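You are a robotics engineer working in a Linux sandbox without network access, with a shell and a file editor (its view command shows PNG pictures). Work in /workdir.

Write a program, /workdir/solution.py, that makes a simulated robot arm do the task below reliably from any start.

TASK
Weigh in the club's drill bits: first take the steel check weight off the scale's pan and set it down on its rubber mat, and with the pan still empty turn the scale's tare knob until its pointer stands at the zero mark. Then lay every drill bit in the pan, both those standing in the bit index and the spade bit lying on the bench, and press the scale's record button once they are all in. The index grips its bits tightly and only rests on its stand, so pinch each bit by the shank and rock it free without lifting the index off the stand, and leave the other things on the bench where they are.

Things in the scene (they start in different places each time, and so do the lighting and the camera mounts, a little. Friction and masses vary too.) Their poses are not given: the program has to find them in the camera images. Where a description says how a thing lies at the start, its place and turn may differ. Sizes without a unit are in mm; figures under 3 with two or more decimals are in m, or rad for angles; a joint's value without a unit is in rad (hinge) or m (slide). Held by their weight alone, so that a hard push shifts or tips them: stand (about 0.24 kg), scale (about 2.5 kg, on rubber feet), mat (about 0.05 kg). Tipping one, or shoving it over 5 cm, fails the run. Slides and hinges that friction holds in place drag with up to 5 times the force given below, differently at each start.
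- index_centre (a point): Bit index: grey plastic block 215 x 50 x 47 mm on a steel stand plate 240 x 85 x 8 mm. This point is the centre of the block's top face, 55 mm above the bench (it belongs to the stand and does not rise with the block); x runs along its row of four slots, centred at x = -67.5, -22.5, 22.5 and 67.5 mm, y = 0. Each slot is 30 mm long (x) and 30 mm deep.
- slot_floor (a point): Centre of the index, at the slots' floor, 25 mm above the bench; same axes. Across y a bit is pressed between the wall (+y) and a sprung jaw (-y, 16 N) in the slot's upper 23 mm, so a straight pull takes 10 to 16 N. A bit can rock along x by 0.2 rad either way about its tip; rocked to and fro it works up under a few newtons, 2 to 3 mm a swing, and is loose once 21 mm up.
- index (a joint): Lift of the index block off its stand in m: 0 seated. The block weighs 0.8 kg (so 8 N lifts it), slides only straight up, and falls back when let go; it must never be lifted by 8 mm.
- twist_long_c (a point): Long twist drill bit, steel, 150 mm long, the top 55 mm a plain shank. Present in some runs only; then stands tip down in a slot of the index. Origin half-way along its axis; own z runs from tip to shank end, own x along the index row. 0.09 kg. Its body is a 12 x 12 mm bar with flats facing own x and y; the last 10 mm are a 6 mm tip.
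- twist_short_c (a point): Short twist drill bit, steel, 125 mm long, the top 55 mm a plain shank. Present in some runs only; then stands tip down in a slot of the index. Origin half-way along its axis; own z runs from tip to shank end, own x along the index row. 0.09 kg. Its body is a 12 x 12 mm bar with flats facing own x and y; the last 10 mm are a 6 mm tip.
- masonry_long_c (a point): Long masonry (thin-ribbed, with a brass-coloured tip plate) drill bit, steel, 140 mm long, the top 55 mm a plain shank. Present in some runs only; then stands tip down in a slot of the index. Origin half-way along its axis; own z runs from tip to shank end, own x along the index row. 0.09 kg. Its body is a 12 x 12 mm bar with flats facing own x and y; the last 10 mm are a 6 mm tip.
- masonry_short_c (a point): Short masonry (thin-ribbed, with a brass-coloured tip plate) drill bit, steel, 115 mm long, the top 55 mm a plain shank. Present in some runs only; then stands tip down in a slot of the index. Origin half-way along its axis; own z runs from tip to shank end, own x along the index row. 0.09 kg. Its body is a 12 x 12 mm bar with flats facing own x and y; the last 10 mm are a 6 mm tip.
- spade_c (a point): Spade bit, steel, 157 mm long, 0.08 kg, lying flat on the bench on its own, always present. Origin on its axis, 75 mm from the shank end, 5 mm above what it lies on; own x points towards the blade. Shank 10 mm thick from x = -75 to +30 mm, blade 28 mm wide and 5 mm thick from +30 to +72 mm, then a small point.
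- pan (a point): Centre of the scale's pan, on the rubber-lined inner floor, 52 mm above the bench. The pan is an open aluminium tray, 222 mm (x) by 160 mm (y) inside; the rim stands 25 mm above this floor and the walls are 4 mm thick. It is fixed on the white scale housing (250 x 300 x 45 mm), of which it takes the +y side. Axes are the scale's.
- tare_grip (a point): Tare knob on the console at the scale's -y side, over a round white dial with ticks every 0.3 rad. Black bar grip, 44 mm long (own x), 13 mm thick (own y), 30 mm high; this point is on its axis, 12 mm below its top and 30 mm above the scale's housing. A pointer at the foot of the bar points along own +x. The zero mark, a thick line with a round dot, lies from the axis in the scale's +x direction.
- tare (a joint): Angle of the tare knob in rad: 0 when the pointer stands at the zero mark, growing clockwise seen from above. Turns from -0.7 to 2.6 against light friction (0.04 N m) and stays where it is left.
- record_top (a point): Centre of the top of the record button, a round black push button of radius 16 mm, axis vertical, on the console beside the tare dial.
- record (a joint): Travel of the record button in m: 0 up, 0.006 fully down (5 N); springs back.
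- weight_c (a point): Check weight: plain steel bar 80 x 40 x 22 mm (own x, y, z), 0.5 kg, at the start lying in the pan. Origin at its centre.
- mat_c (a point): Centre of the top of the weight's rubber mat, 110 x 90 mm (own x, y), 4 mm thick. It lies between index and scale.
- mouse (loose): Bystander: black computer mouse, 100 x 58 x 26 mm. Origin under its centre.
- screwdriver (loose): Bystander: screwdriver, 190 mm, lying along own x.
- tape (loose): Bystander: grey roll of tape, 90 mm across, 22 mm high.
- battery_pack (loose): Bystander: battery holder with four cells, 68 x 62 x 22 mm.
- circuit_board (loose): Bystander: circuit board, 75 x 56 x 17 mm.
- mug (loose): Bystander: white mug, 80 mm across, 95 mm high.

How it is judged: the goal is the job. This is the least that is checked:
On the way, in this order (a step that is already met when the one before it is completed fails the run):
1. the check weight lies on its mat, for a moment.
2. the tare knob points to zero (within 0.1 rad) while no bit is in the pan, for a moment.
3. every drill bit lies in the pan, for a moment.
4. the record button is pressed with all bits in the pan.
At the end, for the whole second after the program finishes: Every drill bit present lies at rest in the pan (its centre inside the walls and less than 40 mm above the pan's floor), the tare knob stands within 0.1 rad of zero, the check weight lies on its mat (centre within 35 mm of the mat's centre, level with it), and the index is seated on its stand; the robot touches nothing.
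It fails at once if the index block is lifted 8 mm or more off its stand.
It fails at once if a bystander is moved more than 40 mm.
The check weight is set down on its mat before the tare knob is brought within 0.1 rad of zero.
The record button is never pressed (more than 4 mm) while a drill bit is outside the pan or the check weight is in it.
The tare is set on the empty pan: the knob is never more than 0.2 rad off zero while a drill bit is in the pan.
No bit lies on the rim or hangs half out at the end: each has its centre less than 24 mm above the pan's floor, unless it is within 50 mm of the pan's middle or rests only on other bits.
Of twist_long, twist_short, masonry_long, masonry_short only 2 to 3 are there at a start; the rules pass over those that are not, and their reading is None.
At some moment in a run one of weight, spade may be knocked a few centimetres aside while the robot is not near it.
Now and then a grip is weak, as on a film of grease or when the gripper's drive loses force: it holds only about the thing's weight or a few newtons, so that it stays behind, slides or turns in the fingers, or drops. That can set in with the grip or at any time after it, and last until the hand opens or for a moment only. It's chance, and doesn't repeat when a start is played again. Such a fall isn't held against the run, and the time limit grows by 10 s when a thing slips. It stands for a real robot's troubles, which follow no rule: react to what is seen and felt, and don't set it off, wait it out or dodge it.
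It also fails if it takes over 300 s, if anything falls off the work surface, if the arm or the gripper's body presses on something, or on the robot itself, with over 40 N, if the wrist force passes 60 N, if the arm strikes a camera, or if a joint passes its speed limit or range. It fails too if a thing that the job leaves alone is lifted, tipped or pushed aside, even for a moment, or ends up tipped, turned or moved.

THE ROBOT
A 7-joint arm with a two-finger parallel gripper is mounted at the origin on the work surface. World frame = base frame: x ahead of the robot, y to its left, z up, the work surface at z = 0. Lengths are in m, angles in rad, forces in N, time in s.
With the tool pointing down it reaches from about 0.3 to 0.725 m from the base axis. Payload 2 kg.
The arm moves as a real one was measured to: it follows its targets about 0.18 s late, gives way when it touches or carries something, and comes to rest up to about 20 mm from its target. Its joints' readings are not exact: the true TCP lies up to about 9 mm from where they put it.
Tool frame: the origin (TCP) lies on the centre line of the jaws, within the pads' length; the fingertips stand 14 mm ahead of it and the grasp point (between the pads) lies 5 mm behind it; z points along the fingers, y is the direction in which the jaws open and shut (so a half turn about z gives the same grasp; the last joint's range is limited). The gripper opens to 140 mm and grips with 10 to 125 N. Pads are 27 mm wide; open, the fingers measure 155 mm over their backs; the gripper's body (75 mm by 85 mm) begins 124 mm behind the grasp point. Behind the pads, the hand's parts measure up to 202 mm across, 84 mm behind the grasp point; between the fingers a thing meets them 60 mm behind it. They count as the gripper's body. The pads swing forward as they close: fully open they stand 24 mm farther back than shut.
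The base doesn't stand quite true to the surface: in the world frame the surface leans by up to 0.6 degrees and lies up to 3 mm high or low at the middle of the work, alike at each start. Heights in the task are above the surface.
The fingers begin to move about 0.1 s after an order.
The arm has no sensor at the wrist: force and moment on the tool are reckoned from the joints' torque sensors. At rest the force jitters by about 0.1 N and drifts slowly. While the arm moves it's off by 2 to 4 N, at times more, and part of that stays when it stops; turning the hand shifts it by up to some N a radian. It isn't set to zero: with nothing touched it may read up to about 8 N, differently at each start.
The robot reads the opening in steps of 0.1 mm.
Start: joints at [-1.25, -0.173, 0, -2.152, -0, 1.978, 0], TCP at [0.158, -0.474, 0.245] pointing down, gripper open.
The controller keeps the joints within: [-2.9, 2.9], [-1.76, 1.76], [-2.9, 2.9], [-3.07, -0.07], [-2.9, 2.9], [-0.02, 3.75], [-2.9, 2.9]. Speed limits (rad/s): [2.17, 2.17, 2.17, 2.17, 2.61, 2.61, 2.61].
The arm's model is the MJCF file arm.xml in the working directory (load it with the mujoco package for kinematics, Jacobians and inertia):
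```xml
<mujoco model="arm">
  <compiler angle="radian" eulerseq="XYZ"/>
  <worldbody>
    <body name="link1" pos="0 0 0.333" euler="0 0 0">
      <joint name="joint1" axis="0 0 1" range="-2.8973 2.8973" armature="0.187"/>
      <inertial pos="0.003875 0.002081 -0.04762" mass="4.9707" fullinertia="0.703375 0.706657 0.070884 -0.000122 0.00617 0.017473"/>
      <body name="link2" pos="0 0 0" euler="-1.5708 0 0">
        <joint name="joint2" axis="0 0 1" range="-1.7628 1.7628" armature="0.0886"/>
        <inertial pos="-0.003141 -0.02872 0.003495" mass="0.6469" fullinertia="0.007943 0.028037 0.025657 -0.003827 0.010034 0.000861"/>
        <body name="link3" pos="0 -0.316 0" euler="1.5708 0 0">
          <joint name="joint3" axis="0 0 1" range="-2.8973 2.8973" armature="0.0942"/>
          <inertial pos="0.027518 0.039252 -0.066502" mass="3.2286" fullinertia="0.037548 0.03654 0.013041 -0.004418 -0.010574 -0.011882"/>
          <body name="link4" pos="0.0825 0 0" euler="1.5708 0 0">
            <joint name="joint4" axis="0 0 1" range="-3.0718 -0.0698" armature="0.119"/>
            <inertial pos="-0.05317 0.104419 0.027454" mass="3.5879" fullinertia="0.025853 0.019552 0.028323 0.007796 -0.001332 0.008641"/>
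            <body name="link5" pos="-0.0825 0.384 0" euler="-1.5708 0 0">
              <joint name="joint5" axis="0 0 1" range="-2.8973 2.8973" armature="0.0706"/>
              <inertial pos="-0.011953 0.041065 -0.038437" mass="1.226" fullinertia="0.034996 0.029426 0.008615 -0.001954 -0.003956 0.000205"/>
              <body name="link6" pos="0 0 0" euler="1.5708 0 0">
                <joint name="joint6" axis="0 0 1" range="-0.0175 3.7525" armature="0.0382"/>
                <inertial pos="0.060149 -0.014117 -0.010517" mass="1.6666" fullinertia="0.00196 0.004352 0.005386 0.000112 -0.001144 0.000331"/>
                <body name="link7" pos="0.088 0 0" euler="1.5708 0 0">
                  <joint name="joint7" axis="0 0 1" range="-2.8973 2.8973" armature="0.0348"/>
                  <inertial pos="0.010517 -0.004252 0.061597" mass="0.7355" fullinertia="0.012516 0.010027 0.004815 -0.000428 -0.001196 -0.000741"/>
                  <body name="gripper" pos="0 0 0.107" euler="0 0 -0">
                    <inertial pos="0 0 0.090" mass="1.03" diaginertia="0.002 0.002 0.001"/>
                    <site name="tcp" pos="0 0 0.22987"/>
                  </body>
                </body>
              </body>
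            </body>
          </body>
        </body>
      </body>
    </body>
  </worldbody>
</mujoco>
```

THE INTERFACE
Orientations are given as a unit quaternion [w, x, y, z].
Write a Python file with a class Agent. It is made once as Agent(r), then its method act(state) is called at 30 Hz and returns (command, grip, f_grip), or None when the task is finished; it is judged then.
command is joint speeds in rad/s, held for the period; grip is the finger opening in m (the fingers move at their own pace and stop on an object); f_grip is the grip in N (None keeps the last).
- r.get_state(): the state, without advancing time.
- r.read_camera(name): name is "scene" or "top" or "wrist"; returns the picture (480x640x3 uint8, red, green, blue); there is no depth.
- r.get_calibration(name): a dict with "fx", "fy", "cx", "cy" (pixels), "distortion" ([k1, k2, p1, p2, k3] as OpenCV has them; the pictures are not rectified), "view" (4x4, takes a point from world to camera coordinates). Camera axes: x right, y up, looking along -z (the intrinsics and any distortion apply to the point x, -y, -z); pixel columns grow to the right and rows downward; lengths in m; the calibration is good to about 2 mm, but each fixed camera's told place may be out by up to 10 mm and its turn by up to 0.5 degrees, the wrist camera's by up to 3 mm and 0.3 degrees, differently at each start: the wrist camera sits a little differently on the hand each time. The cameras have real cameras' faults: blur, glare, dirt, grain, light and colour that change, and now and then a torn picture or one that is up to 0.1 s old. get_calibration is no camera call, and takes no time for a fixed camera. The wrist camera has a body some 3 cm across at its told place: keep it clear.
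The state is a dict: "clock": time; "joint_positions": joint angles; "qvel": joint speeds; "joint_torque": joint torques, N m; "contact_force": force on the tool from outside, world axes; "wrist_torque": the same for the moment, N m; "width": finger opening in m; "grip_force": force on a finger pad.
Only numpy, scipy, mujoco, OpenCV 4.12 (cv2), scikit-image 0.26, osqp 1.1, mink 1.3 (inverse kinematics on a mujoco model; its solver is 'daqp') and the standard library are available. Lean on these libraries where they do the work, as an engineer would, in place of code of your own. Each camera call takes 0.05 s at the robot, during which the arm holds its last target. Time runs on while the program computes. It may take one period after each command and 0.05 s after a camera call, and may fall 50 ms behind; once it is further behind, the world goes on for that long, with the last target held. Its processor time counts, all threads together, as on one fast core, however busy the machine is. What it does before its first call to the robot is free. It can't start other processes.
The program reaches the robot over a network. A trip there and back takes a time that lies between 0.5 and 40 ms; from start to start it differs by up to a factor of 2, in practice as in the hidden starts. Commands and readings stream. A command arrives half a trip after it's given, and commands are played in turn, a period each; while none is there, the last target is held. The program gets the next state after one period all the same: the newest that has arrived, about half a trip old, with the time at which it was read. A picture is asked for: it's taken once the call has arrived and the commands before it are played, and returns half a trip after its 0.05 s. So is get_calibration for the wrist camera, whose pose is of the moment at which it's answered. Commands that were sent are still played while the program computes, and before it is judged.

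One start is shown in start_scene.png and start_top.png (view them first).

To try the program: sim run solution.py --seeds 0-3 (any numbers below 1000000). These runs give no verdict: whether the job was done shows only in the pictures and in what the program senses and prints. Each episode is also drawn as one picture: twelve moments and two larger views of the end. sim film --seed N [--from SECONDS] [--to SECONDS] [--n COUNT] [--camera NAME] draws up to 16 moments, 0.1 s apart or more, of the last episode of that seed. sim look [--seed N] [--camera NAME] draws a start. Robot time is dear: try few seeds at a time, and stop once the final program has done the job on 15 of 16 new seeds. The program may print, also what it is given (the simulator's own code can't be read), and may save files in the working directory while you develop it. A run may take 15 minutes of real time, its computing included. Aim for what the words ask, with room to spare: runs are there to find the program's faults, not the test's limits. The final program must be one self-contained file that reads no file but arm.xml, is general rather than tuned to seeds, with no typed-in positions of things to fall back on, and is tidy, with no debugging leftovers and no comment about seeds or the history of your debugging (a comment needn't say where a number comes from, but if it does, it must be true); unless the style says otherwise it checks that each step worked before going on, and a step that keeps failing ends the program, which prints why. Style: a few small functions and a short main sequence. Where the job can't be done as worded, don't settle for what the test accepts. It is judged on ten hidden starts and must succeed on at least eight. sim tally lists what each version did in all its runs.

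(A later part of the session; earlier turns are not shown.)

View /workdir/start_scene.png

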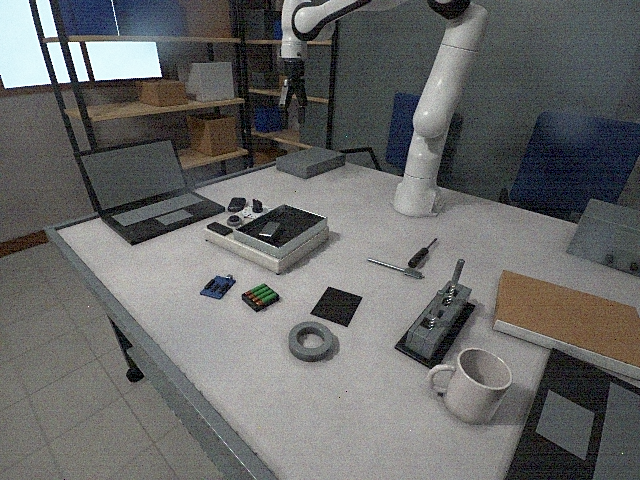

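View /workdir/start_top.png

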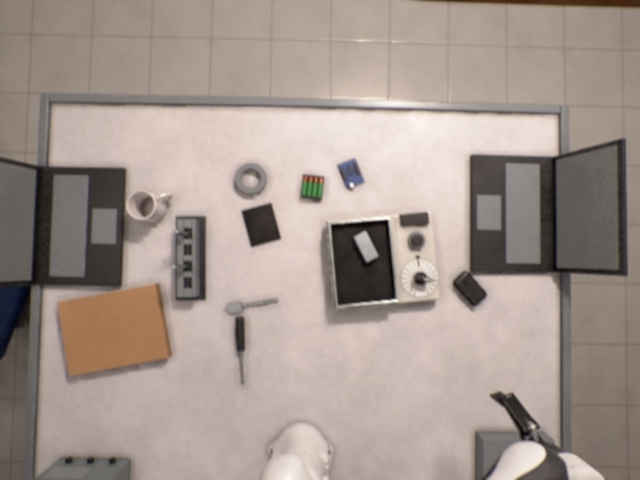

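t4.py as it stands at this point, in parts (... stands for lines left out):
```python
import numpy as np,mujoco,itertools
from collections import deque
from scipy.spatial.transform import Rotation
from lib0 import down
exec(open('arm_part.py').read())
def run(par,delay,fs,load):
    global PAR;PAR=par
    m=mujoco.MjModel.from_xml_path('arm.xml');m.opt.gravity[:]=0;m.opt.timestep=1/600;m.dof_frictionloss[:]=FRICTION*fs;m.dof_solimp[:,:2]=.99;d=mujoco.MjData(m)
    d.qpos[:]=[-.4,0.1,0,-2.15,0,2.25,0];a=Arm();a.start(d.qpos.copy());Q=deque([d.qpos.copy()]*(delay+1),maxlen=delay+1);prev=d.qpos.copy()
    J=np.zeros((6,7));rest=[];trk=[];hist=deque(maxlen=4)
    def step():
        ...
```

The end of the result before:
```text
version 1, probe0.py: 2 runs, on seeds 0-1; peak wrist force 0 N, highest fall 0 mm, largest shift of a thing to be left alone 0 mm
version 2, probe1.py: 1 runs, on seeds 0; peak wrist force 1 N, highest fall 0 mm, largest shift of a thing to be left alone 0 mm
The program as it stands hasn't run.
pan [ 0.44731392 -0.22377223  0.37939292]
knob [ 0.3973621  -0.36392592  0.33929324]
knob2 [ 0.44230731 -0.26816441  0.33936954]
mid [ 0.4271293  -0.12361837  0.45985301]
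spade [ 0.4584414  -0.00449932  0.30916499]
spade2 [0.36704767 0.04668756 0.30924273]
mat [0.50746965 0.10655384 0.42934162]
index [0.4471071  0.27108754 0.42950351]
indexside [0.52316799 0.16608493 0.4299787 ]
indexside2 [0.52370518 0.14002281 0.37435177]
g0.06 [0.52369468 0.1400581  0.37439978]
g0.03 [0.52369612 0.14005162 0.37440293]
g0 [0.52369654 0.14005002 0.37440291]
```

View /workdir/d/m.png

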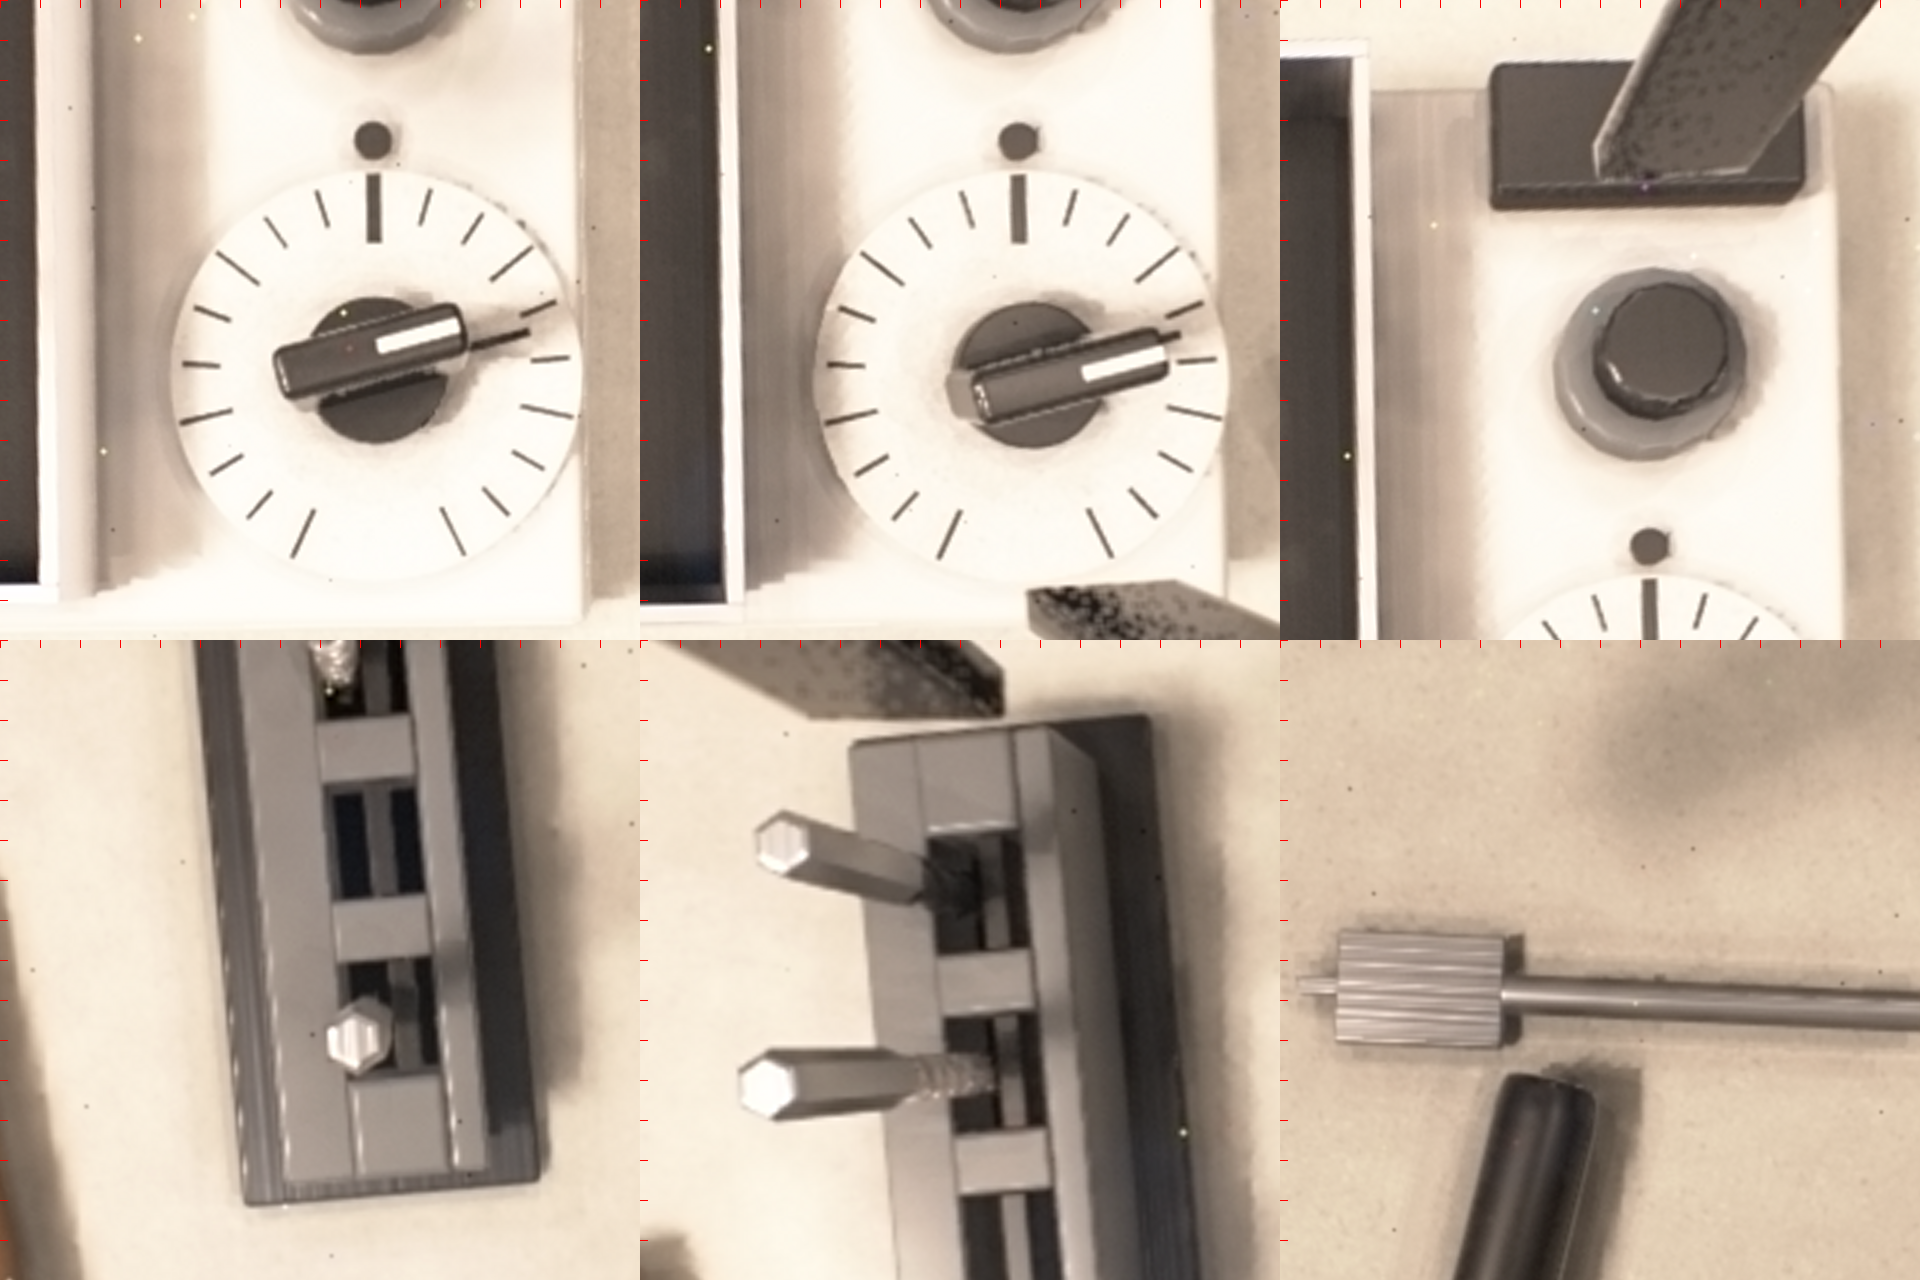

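```bash
cd /workdir; cat >> see_part.py <<'E'

    def slopes(self, grey):
        """Edge directions, each of strength 0 to 1: two channels with the edge's sign, two without."""
        smooth = np.log(cv2.GaussianBlur(grey, (0, 0), 0.9) + 12)
        slope = (cv2.Sobel(smooth, -1, 1, 0) + 1j * cv2.Sobel(smooth, -1, 0, 1)) / 8
        slope /= np.hypot(abs(slope), 0.03)
        return slope, slope ** 2


def line(a, b, sign=0, step=0.004):
    """Rows of point, direction and sign along an edge; sign 1 is dark on the left, 0 either way."""
    a, b = np.array(a, float), np.array(b, float)
    length = np.linalg.norm(b - a)
    count = max(1, round(length / step))
    return np.array([[*(a + (b - a) * (i + 0.5) / count), *((b - a) / length), sign] for i in range(count)])


def box(x0, x1, width, z, sign=0, step=0.004):
    corners = [(x0, -width / 2, z), (x1, -width / 2, z), (x1, width / 2, z), (x0, width / 2, z)]
    return np.vstack([line(corners[i - 1], corners[i], sign, step) for i in range(4)])


def ring(x, radius, z, sign=1):
    return np.array([[x + radius * np.cos(a), radius * np.sin(a), z, -np.sin(a), np.cos(a), 0, sign]
                     for a in np.linspace(0, 2 * np.pi, 24, endpoint=False)])


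def search(view, shape, centre, reach, yaws, cell):
    """Best match of a shape within `reach` of `centre`, at that height: (pose, score from 0 to 1)."""
    centre = np.array(centre[:3], float)
    half = int(1.15 * np.linalg.norm(shape[:, :3], axis=1).max() / cell) + 3
    nx, ny = (np.broadcast_to(reach, 2) / cell).astype(int)
    rows, cols = np.mgrid[-ny - half:ny + half + 1, -nx - half:nx + half + 1]
    plan = view.sample(view.project(centre + cell * np.stack([cols, rows, 0 * rows], -1)))
    signed, unsigned = view.slopes(plan)
    field = np.float32(np.dstack([signed.real, signed.imag, unsigned.real, unsigned.imag]))
    best = None, -1
    for yaw in yaws:
        rays = place([*centre, yaw], shape[:, :3]) - view.eye
        flat = view.eye + rays * (centre[2] - view.eye[2]) / rays[:, 2:] - centre
        col, row = np.clip(np.round(flat[:, :2] / cell).astype(int) + half, 0, 2 * half).T
        normal = (shape[:, 4] - 1j * shape[:, 3]) * np.exp(1j * yaw)
        signed, unsigned = normal * shape[:, 6], normal ** 2 * (shape[:, 6] == 0)
        kernel = np.zeros((2 * half + 1, 2 * half + 1, 4), np.float32)
        np.add.at(kernel, (row, col), np.c_[signed.real, signed.imag, unsigned.real, unsigned.imag] / len(shape))
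        _, score, _, (i, j) = cv2.minMaxLoc(cv2.matchTemplate(field, kernel, cv2.TM_CCORR))
        if score > best[1]:
            best = np.r_[centre + cell * np.array([i - nx, j - ny, 0]), yaw], score
    return best


def edge_pixels(view, shape, pose):
    """Where a shape's edge points fall in a picture, and their normals there."""
    pixels = view.project(place(pose, shape[:, :3]))
    along = view.project(place(pose, shape[:, :3] + 1e-4 * shape[:, 3:6])) - pixels
    along /= np.linalg.norm(along, axis=1, keepdims=True)
    return pixels, along[:, ::-1] * [-1, 1]


def refine(view, shape, pose, z_slack):
    """Pulls a pose onto the picture's edges; its height may change by about `z_slack`."""
    first = np.array(pose)
    for span in (4, 3, 2):
        pixels, normals = edge_pixels(view, shape, pose)
        steps = np.arange(-span - 1, span + 1.1, 0.25)
        profile = view.sample(pixels[:, None] + steps[:, None] * normals[:, None])
        slope = gaussian_filter1d(profile, 2.5, order=1)
        slope = np.where(shape[:, 6:] == 0, abs(slope), slope * shape[:, 6:])
        peak = np.argmax(slope * np.exp(-0.25 * (steps / span) ** 2), axis=1)
        strength = slope[np.arange(len(shape)), peak].clip(0) / (profile.mean(1) + 12)
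        weight = np.minimum(strength / 0.015, 1)
        found = pixels + steps[peak, None] * normals

        def misfit(p):
            miss = np.sum((view.project(place(p, shape[:, :3])) - found) * normals, axis=1)
            return np.r_[weight * miss, (p - first) / [0.01, 0.01, 4 * z_slack, 0.3]]
        pose = least_squares(misfit, pose, loss="cauchy", f_scale=0.7, x_scale=[1, 1, 3, 10]).x
    return pose
E
cat > shapes_part.py <<'E'
SLOTS = (-0.0675, -0.0225, 0.0225, 0.0675)
PAN = box(-0.111, 0.111, 0.160, 0.025, 1, 0.006)
MAT = box(-0.055, 0.055, 0.090, 0, 1)
WEIGHT = box(-0.04, 0.04, 0.04, 0.011, -1)
STAND = box(-0.12, 0.12, 0.085, -0.047, 1, 0.006)
INDEX = np.vstack([STAND, box(-0.1075, 0.1075, 0.05, 0, 0, 0.008)]
                  + [line((x + s * 0.015, -s * 0.006, 0), (x + s * 0.015, s * 0.006, 0), 1, 0.002)
                     for x in SLOTS for s in (-1, 1)])
SPADE = np.vstack([box(-0.075, 0.03, 0.01, 0), box(0.03, 0.072, 0.028, 0.002, 0, 0.002)])
E
cat > hdr.py <<'E'
from collections import deque

import cv2
import mujoco
import numpy as np
from scipy.ndimage import gaussian_filter1d
from scipy.optimize import least_squares
from scipy.spatial.transform import Rotation

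E
cat > tl.py <<'E'
import pickle,time,glob
for f in ('hdr','see_part','shapes_part'): exec(open(f+'.py').read())
np.set_printoptions(precision=4,suppress=True,linewidth=200)
def draw(im,v,shape,pose,col=(255,0,0),k=1):
    for p in v.project(place(pose,shape[:,:3])): cv2.circle(im,(int(round((p[0]+.5)*k-.5)),int(round((p[1]+.5)*k-.5))),0 if k==1 else 1,col,-1)
def grid(ims,n,fn):
    ims=list(ims)+[ims[0]*0]*(-len(ims)%n)
    cv2.imwrite(fn,np.vstack([np.hstack(ims[i:i+n]) for i in range(0,len(ims),n)])[...,::-1])
E
cat > t6.py <<'E'
exec(open('tl.py').read())
cv2.setNumThreads(1)
cal=pickle.load(open('d/start0.pk','rb'))['top'][1];out=[]
for s in range(2,42):
    im=cv2.imread(f'looks/top{s}.png')[...,::-1].copy();v=View(im,cal);t=time.time();txt=''
    for sh,c,r,y,cell in [(PAN,(.53,-.18,.052),(.17,.2),np.arange(-.7,.7,.04),.003),(STAND,(.53,.24,.055),(.17,.18),np.arange(-.9,.9,.04),.003),(MAT,(.55,.06,.004),(.2,.2),np.arange(0,np.pi,.08),.003),(SPADE,(.53,.08,.005),(.24,.26),np.arange(0,2*np.pi,.06),.002)]:
        p,sc=search(v,sh,c,r,y,cell);draw(im,v,sh,p);txt+=f' | {p[0]:.2f} {p[1]:.2f} {p[3]:.2f} s{sc:.2f}'
    print(s,txt,round(time.time()-t,1));out.append(cv2.putText(im[130:380,120:500].copy(),str(s),(3,15),0,.5,(0,0,255),2))
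grid(out,5,'d/m.png')
E
python t6.py
```

View /workdir/d/m.png

```text
2  | 0.59 -0.17 -0.18 s0.93 | 0.62 0.16 -0.50 s0.96 | 0.59 0.01 2.80 s0.97 | 0.42 0.13 1.80 s0.60 15.0
3  | 0.53 -0.12 -0.22 s0.96 | 0.60 0.30 0.10 s0.95 | 0.62 0.09 3.04 s0.97 | 0.65 0.27 0.12 s0.63 16.4
4  | 0.61 -0.12 -0.22 s0.90 | 0.47 0.27 0.14 s0.96 | 0.60 0.14 0.24 s0.96 | 0.43 0.24 3.24 s0.62 16.3
5  | 0.50 -0.21 -0.06 s0.96 | 0.46 0.29 0.38 s0.90 | 0.72 0.01 0.00 s0.97 | 0.49 0.29 0.30 s0.55 16.5
6  | 0.57 -0.22 -0.06 s0.97 | 0.59 0.32 0.06 s0.96 | 0.57 0.12 0.08 s0.97 | 0.64 0.29 0.06 s0.65 15.9
7  | 0.58 -0.12 -0.14 s0.97 | 0.52 0.30 0.30 s0.96 | 0.66 0.11 3.12 s0.97 | 0.57 0.29 0.36 s0.61 16.8
8  | 0.57 -0.14 0.14 s0.91 | 0.64 0.21 -0.26 s0.95 | 0.57 0.07 2.88 s0.97 | 0.66 0.24 5.94 s0.58 16.3
9  | 0.48 -0.13 -0.14 s0.94 | 0.55 0.29 0.14 s0.91 | 0.64 0.06 0.16 s0.95 | 0.59 0.28 0.06 s0.60 15.2
10  | 0.60 -0.16 0.02 s0.93 | 0.57 0.28 0.14 s0.96 | 0.74 0.02 3.04 s0.97 | 0.53 0.25 3.24 s0.67 15.3
11  | 0.52 -0.24 -0.14 s0.82 | 0.60 0.20 0.14 s0.95 | 0.67 0.03 0.16 s0.96 | 0.56 0.16 3.24 s0.47 15.4
12  | 0.59 -0.08 -0.06 s0.95 | 0.58 0.30 -0.22 s0.91 | 0.71 0.08 2.96 s0.97 | 0.55 -0.15 3.06 s0.59 15.7
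13  | 0.54 -0.10 -0.06 s0.92 | 0.63 0.31 -0.18 s0.78 | 0.62 0.18 0.08 s0.96 | 0.35 0.05 6.00 s0.56 15.8
14  | 0.60 -0.12 -0.18 s0.93 | 0.44 0.26 -0.02 s0.96 | 0.46 0.08 3.04 s0.96 | 0.39 0.22 3.12 s0.60 15.0
15  | 0.51 -0.23 0.18 s0.92 | 0.48 0.25 -0.14 s0.93 | 0.67 0.02 3.04 s0.97 | 0.43 0.23 3.00 s0.59 16.4
16  | 0.58 -0.07 0.14 s0.96 | 0.49 0.28 0.18 s0.93 | 0.58 0.15 0.48 s0.97 | 0.54 0.26 0.24 s0.57 16.5
17  | 0.51 -0.10 -0.22 s0.95 | 0.52 0.30 0.18 s0.95 | 0.71 0.11 0.16 s0.97 | 0.56 0.28 0.12 s0.62 15.6
18  | 0.61 -0.11 0.14 s0.94 | 0.51 0.30 0.10 s0.94 | 0.68 0.15 0.08 s0.97 | 0.47 0.27 3.24 s0.62 16.2
19  | 0.55 -0.18 -0.10 s0.90 | 0.62 0.30 -0.30 s0.92 | 0.45 0.08 2.88 s0.96 | 0.66 0.26 6.00 s0.60 16.2
20  | 0.54 -0.09 0.02 s0.96 | 0.53 0.35 0.26 s0.95 | 0.69 0.11 3.12 s0.97 | 0.58 0.34 0.30 s0.59 15.8
21  | 0.52 -0.17 -0.14 s0.97 | 0.60 0.27 -0.34 s0.96 | 0.61 0.06 0.16 s0.97 | 0.63 0.22 5.94 s0.63 15.9
22  | 0.46 -0.11 0.18 s0.97 | 0.62 0.15 0.02 s0.97 | 0.70 -0.02 0.00 s0.97 | 0.67 0.12 0.00 s0.62 15.9
23  | 0.53 -0.06 -0.14 s0.73 | 0.51 0.28 0.30 s0.92 | 0.72 0.12 0.08 s0.95 | 0.56 0.26 0.30 s0.58 15.8
24  | 0.47 -0.13 -0.02 s0.92 | 0.51 0.27 -0.10 s0.92 | 0.63 0.07 0.08 s0.97 | 0.46 0.25 3.00 s0.67 15.7
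25  | 0.55 -0.16 0.18 s0.90 | 0.58 0.34 0.30 s0.89 | 0.68 0.10 3.12 s0.97 | 0.63 0.33 0.30 s0.57 15.5
26  | 0.50 -0.08 0.02 s0.82 | 0.53 0.27 0.26 s0.96 | 0.64 0.11 0.00 s0.97 | 0.50 0.23 3.42 s0.61 14.5
27  | 0.57 -0.20 -0.06 s0.87 | 0.64 0.20 -0.02 s0.96 | 0.61 0.02 3.04 s0.96 | 0.69 0.17 0.00 s0.61 15.8
28  | 0.56 -0.16 0.14 s0.90 | 0.59 0.22 -0.30 s0.95 | 0.49 0.02 2.80 s0.95 | 0.62 0.18 6.00 s0.59 15.9
29  | 0.54 -0.10 0.14 s0.97 | 0.63 0.24 0.30 s0.95 | 0.61 0.08 3.04 s0.98 | 0.69 0.23 0.30 s0.63 16.2
30  | 0.47 -0.08 0.06 s0.98 | 0.54 0.33 0.22 s0.94 | 0.64 0.10 0.08 s0.97 | 0.59 0.32 0.24 s0.62 16.2
31  | 0.54 -0.19 0.02 s0.92 | 0.54 0.30 0.38 s0.92 | 0.68 0.03 2.72 s0.97 | 0.60 0.29 0.36 s0.55 14.6
32  | 0.58 -0.13 -0.06 s0.97 | 0.57 0.32 0.30 s0.87 | 0.72 0.14 0.00 s0.96 | 0.38 0.09 5.88 s0.52 14.6
33  | 0.51 -0.14 -0.22 s0.98 | 0.60 0.33 0.26 s0.94 | 0.72 0.05 0.08 s0.96 | 0.56 0.29 3.36 s0.64 14.2
34  | 0.46 -0.10 -0.06 s0.93 | 0.64 0.17 -0.30 s0.96 | 0.69 -0.00 0.08 s0.96 | 0.67 0.12 6.06 s0.56 13.4
35  | 0.55 -0.22 -0.18 s0.98 | 0.53 0.27 0.10 s0.97 | 0.66 0.04 0.16 s0.98 | 0.58 0.25 0.12 s0.63 14.3
36  | 0.63 -0.08 -0.18 s0.95 | 0.55 0.35 0.14 s0.95 | 0.67 0.19 0.24 s0.97 | 0.60 0.33 0.18 s0.55 13.6
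37  | 0.51 -0.24 0.10 s0.97 | 0.44 0.28 0.02 s0.92 | 0.60 0.11 0.32 s0.96 | 0.34 0.16 5.94 s0.55 14.5
38  | 0.50 -0.14 0.18 s0.96 | 0.49 0.26 0.18 s0.92 | 0.70 0.14 0.16 s0.97 | 0.54 0.24 0.18 s0.56 14.7
39  | 0.54 -0.16 0.06 s0.79 | 0.57 0.25 -0.10 s0.93 | 0.66 0.09 0.00 s0.92 | 0.61 0.21 6.18 s0.59 14.2
40  | 0.60 -0.09 -0.18 s0.96 | 0.44 0.22 0.46 s0.94 | 0.66 0.12 0.16 s0.97 | 0.41 0.18 3.54 s0.61 14.2
41  | 0.66 -0.12 -0.22 s0.95 | 0.59 0.30 0.26 s0.96 | 0.65 0.09 0.24 s0.96 | 0.65 0.28 0.30 s0.59 14.5
```

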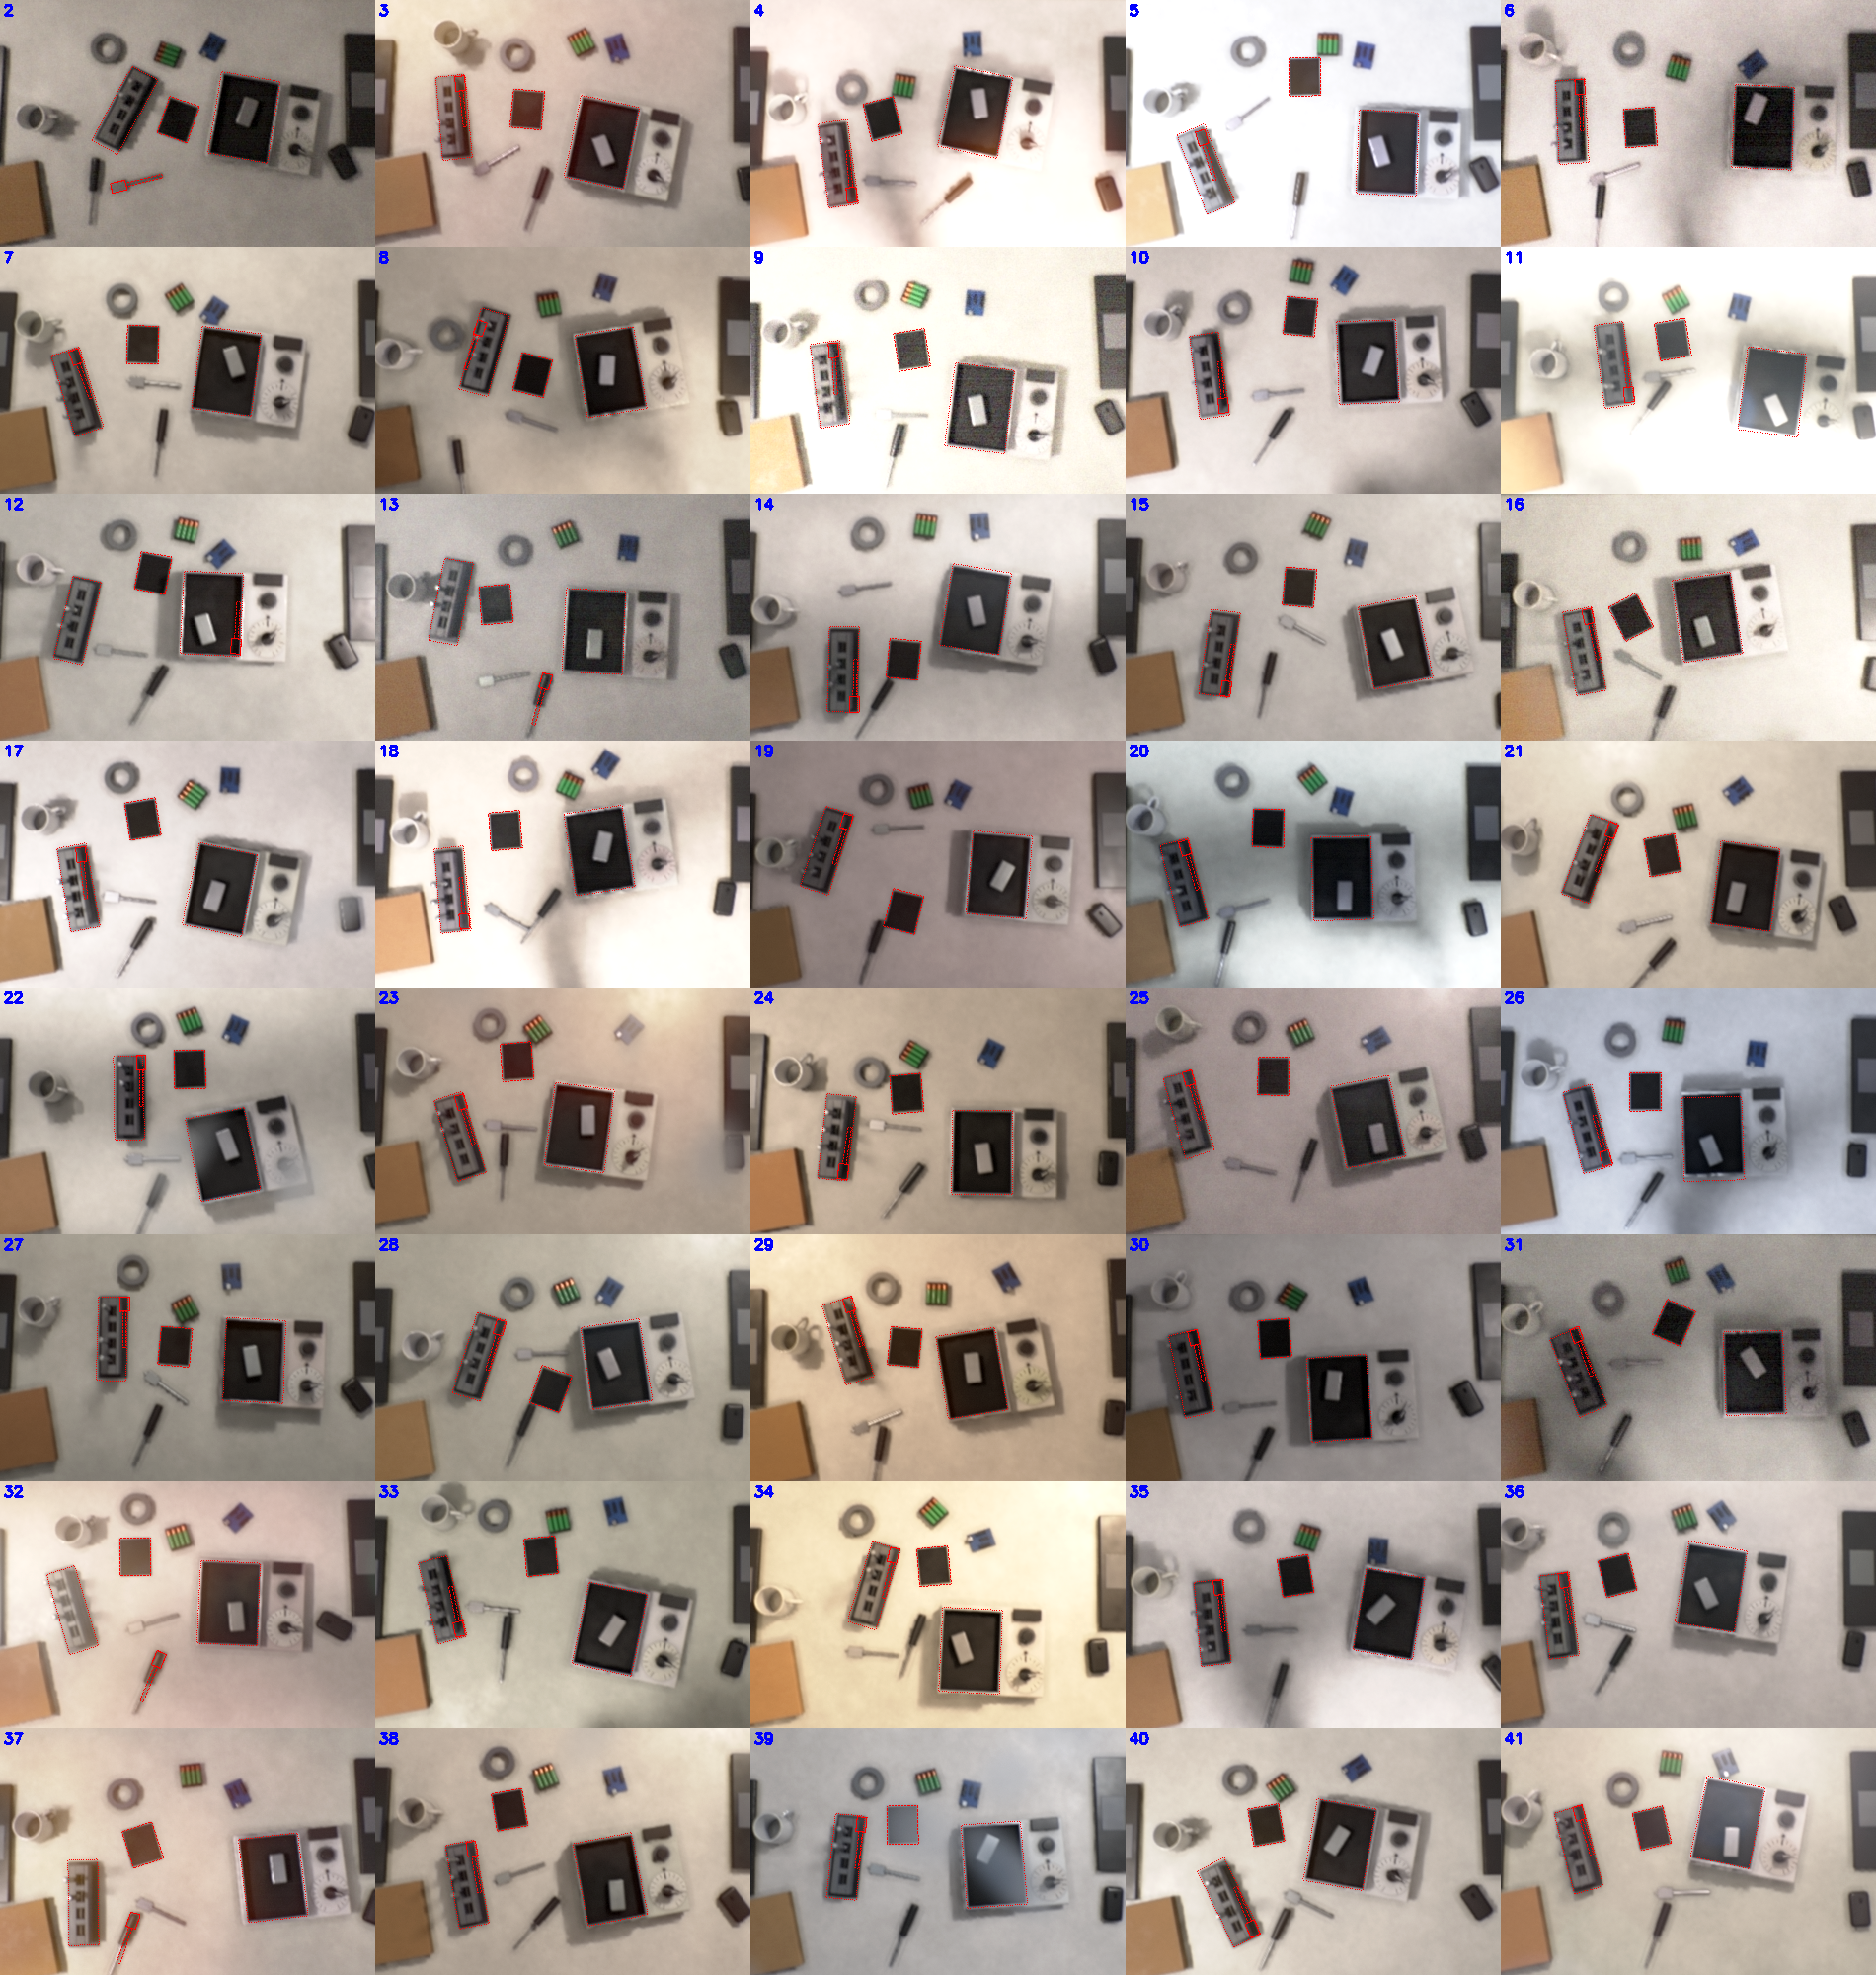

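```bash
cd /workdir; python - <<'E'
s=open('see_part.py').read()
a=s.index('\n    def slopes');b=s.index('\n\ndef line')
s=s[:a]+s[b:]
a=s.index('def search');b=s.index('def edge_pixels')
s=s[:a]+'''def search(view, shape, centre, reach, yaws, cell, allowed=None):
    """Best match of a shape within `reach` of `centre`, at that height: (pose, score up to 1)."""
    centre = np.array(centre[:3], float)
    half = int(1.3 * np.linalg.norm(shape[:, :3], axis=1).max() / cell) + 3
    nx, ny = (np.broadcast_to(reach, 2) / cell).astype(int)
    rows, cols = np.mgrid[-ny - half:ny + half + 1, -nx - half:nx + half + 1]
    ground = centre + cell * np.stack([cols, rows, 0 * rows], -1)
    plan = np.log(cv2.GaussianBlur(view.sample(view.project(ground)), (0, 0), 0.9) + 12)
    slope = (cv2.Sobel(plan, -1, 1, 0) + 1j * cv2.Sobel(plan, -1, 0, 1)) / 8
    slope /= np.hypot(abs(slope), 0.03)
    aligned = [slope * np.complex64(np.exp(-2j * np.pi * k / 32)) for k in range(32)]
    fits = {0: [(a * a).real.copy() for a in aligned], 1: [a.real.copy() for a in aligned]}
    places = ground[half:-half, half:-half]
    barred = np.float32(0 if allowed is None else -9.0 * len(shape) * ~allowed(places))
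    best = None, -np.inf
    for yaw in yaws:
        rays = place([*centre, yaw], shape[:, :3]) - view.eye
        flat = view.eye + rays * (centre[2] - view.eye[2]) / rays[:, 2:] - centre
        cells = np.clip(np.round(flat[:, :2] / cell).astype(int) + half, 0, 2 * half)
        bins = np.round((np.arctan2(-shape[:, 3], shape[:, 4]) + yaw) * 16 / np.pi).astype(int) % 32
        total = np.zeros(places.shape[:2], np.float32) + barred
        for (col, row), k, signed in zip(cells, bins, shape[:, 6]):
            total += fits[signed][k][row:row + 2 * ny + 1, col:col + 2 * nx + 1]
        _, score, _, (i, j) = cv2.minMaxLoc(total / len(shape))
        if score > best[1]:
            best = np.r_[places[j, i], yaw], score
    return best


'''+s[b:]
open('see_part.py','w').write(s)
s=open('arm_part.py').read()
for i,v in enumerate((2.5,5,0.4,0.85)): s=s.replace(f'PAR[{i}]',str(v))
open('arm_part.py','w').write(s)
s=open('shapes_part.py').read().replace("WEIGHT = box(-0.04, 0.04, 0.04, 0.011, -1)","WEIGHT = box(-0.04, 0.04, 0.04, 0.011)")
open('shapes_part.py','w').write(s)
E
cat > p2.py <<'E'
import pickle,os
def pointing(yaw, tilt=0.0):
    return Rotation.from_euler("ZYX", [yaw, -tilt, np.pi]).as_matrix()
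class Agent:
    def __init__(s,r):
        cv2.setNumThreads(1)
        s.r=r;s.arm=Arm();s.steps=None;s.shots={};s.log=[]
    def act(s,st):
        s.state=st
        if s.steps is None: s.arm.start(st['joint_positions']);s.steps=s.main()
        try: next(s.steps)
        except StopIteration:
            n=len([f for f in os.listdir('/workdir/d') if f.startswith('views')])
            pickle.dump(dict(shots=s.shots,log=s.log),open(f'/workdir/d/views{n}.pk','wb'));return None
        s.log.append(dict(st,pos=s.arm.pos.copy(),rot=s.arm.rot.copy()))
        return s.arm.command(st['joint_positions']),.14,40
    def move(s,pos,rot,speed=.3):
        a=s.arm;p0,R0=a.pos,a.rot;w=Rotation.from_matrix(rot@R0.T).as_rotvec()
        n=int((.4+max(np.linalg.norm(pos-p0)/speed,np.linalg.norm(w)/1.1))/DT)
        for i in range(1,n+1):
            u=i/n;u=u**3*(10-15*u+6*u*u);a.pos=p0+u*(pos-p0);a.rot=Rotation.from_rotvec(u*w).as_matrix()@R0;yield
        for i in range(18): yield
    def snap(s,name,cam='wrist'):
        ims=[s.r.read_camera(cam) for _ in range(3)];cal=s.r.get_calibration(cam)
        s.shots[name]=dict(im=np.median(ims,0).astype('u1'),cal=cal,q=s.state['joint_positions']);return View(np.median(ims,0),cal)
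    def main(s):
        top=s.snap('top','top');s.snap('scene','scene')
        pan,_=search(top,PAN,(.53,-.18,.052),(.17,.2),np.arange(-.7,.7,.04),.003)
        idx,_=search(top,STAND,(.53,.24,.055),(.17,.18),np.arange(-.9,.9,.04),.003)
        mat,_=search(top,MAT,(.55,.06,.004),(.2,.2),np.arange(0,np.pi,.08),.003)
        s.shots['coarse']=dict(pan=pan,idx=idx,mat=mat)
        k=place(pan,(-.057,-.145,.08))
        yield from s.move(place(pan,(-.057,-.145,.09)),pointing(pan[3]-1.3));s.snap('dial1')
        yield from s.move(s.arm.pos,pointing(pan[3]+.5));s.snap('dial2')
        yield from s.move(place(pan,(.02,0,.13)),pointing(pan[3]));s.snap('pan')
        yield from s.move(np.array([.57,(pan[1]+idx[1])/2+.03,.28]),pointing(0));s.snap('survey')
        yield from s.move(place(idx,(-.01,-.05,.16)),pointing(idx[3]+np.pi/2,.55));s.snap('side')
        yield from s.move(place(idx,(.03,0,.15)),pointing(idx[3]));s.snap('index')
E
cat hdr.py arm_part.py see_part.py shapes_part.py p2.py > probe2.py
for s in 1 4 5 9 11 13 23 33; do sim run probe2.py --seeds $s | head -2; done
cat > t7.py <<'E'
exec(open('tl.py').read())
Ds=[pickle.load(open(f'd/views{i}.pk','rb')) for i in range(8)]
grid([cv2.resize(D['shots'][k]['im'],(400,300),interpolation=cv2.INTER_AREA) for D in Ds[:8] for k in ('dial1','pan','survey','side','index')],5,'d/m.png')
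E
python t7.py
```

View /workdir/d/m.png

```text
seed 1: ran (16.56 s, 0.32 s of it while the program computed)
  peaks (forces smoothed over 0.04 s; joint_speed as a share of its limit): {'wrist_N': 2.55, 'joint_speed': 0.74}
seed 4: ran (16.66 s, 0.23 s of it while the program computed)
  peaks (forces smoothed over 0.04 s; joint_speed as a share of its limit): {'wrist_N': 2.4, 'joint_speed': 0.74}
seed 5: ran (16.78 s, 0.27 s of it while the program computed)
  peaks (forces smoothed over 0.04 s; joint_speed as a share of its limit): {'wrist_N': 2.47, 'joint_speed': 0.74}
seed 9: ran (16.45 s, 0.25 s of it while the program computed)
  peaks (forces smoothed over 0.04 s; joint_speed as a share of its limit): {'wrist_N': 2.42, 'joint_speed': 0.74}
seed 11: ran (16.44 s, 0.2 s of it while the program computed)
  peaks (forces smoothed over 0.04 s; joint_speed as a share of its limit): {'wrist_N': 2.5, 'joint_speed': 0.74}
seed 13: ran (16.33 s, 0.28 s of it while the program computed)
  peaks (forces smoothed over 0.04 s; joint_speed as a share of its limit): {'wrist_N': 2.46, 'joint_speed': 0.74}
seed 23: ran (16.56 s, 0.23 s of it while the program computed)
  peaks (forces smoothed over 0.04 s; joint_speed as a share of its limit): {'wrist_N': 2.37, 'joint_speed': 0.74}
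seed 33: ran (16.57 s, 0.27 s of it while the program computed)
  peaks (forces smoothed over 0.04 s; joint_speed as a share of its limit): {'wrist_N': 2.38, 'joint_speed': 0.73}
```

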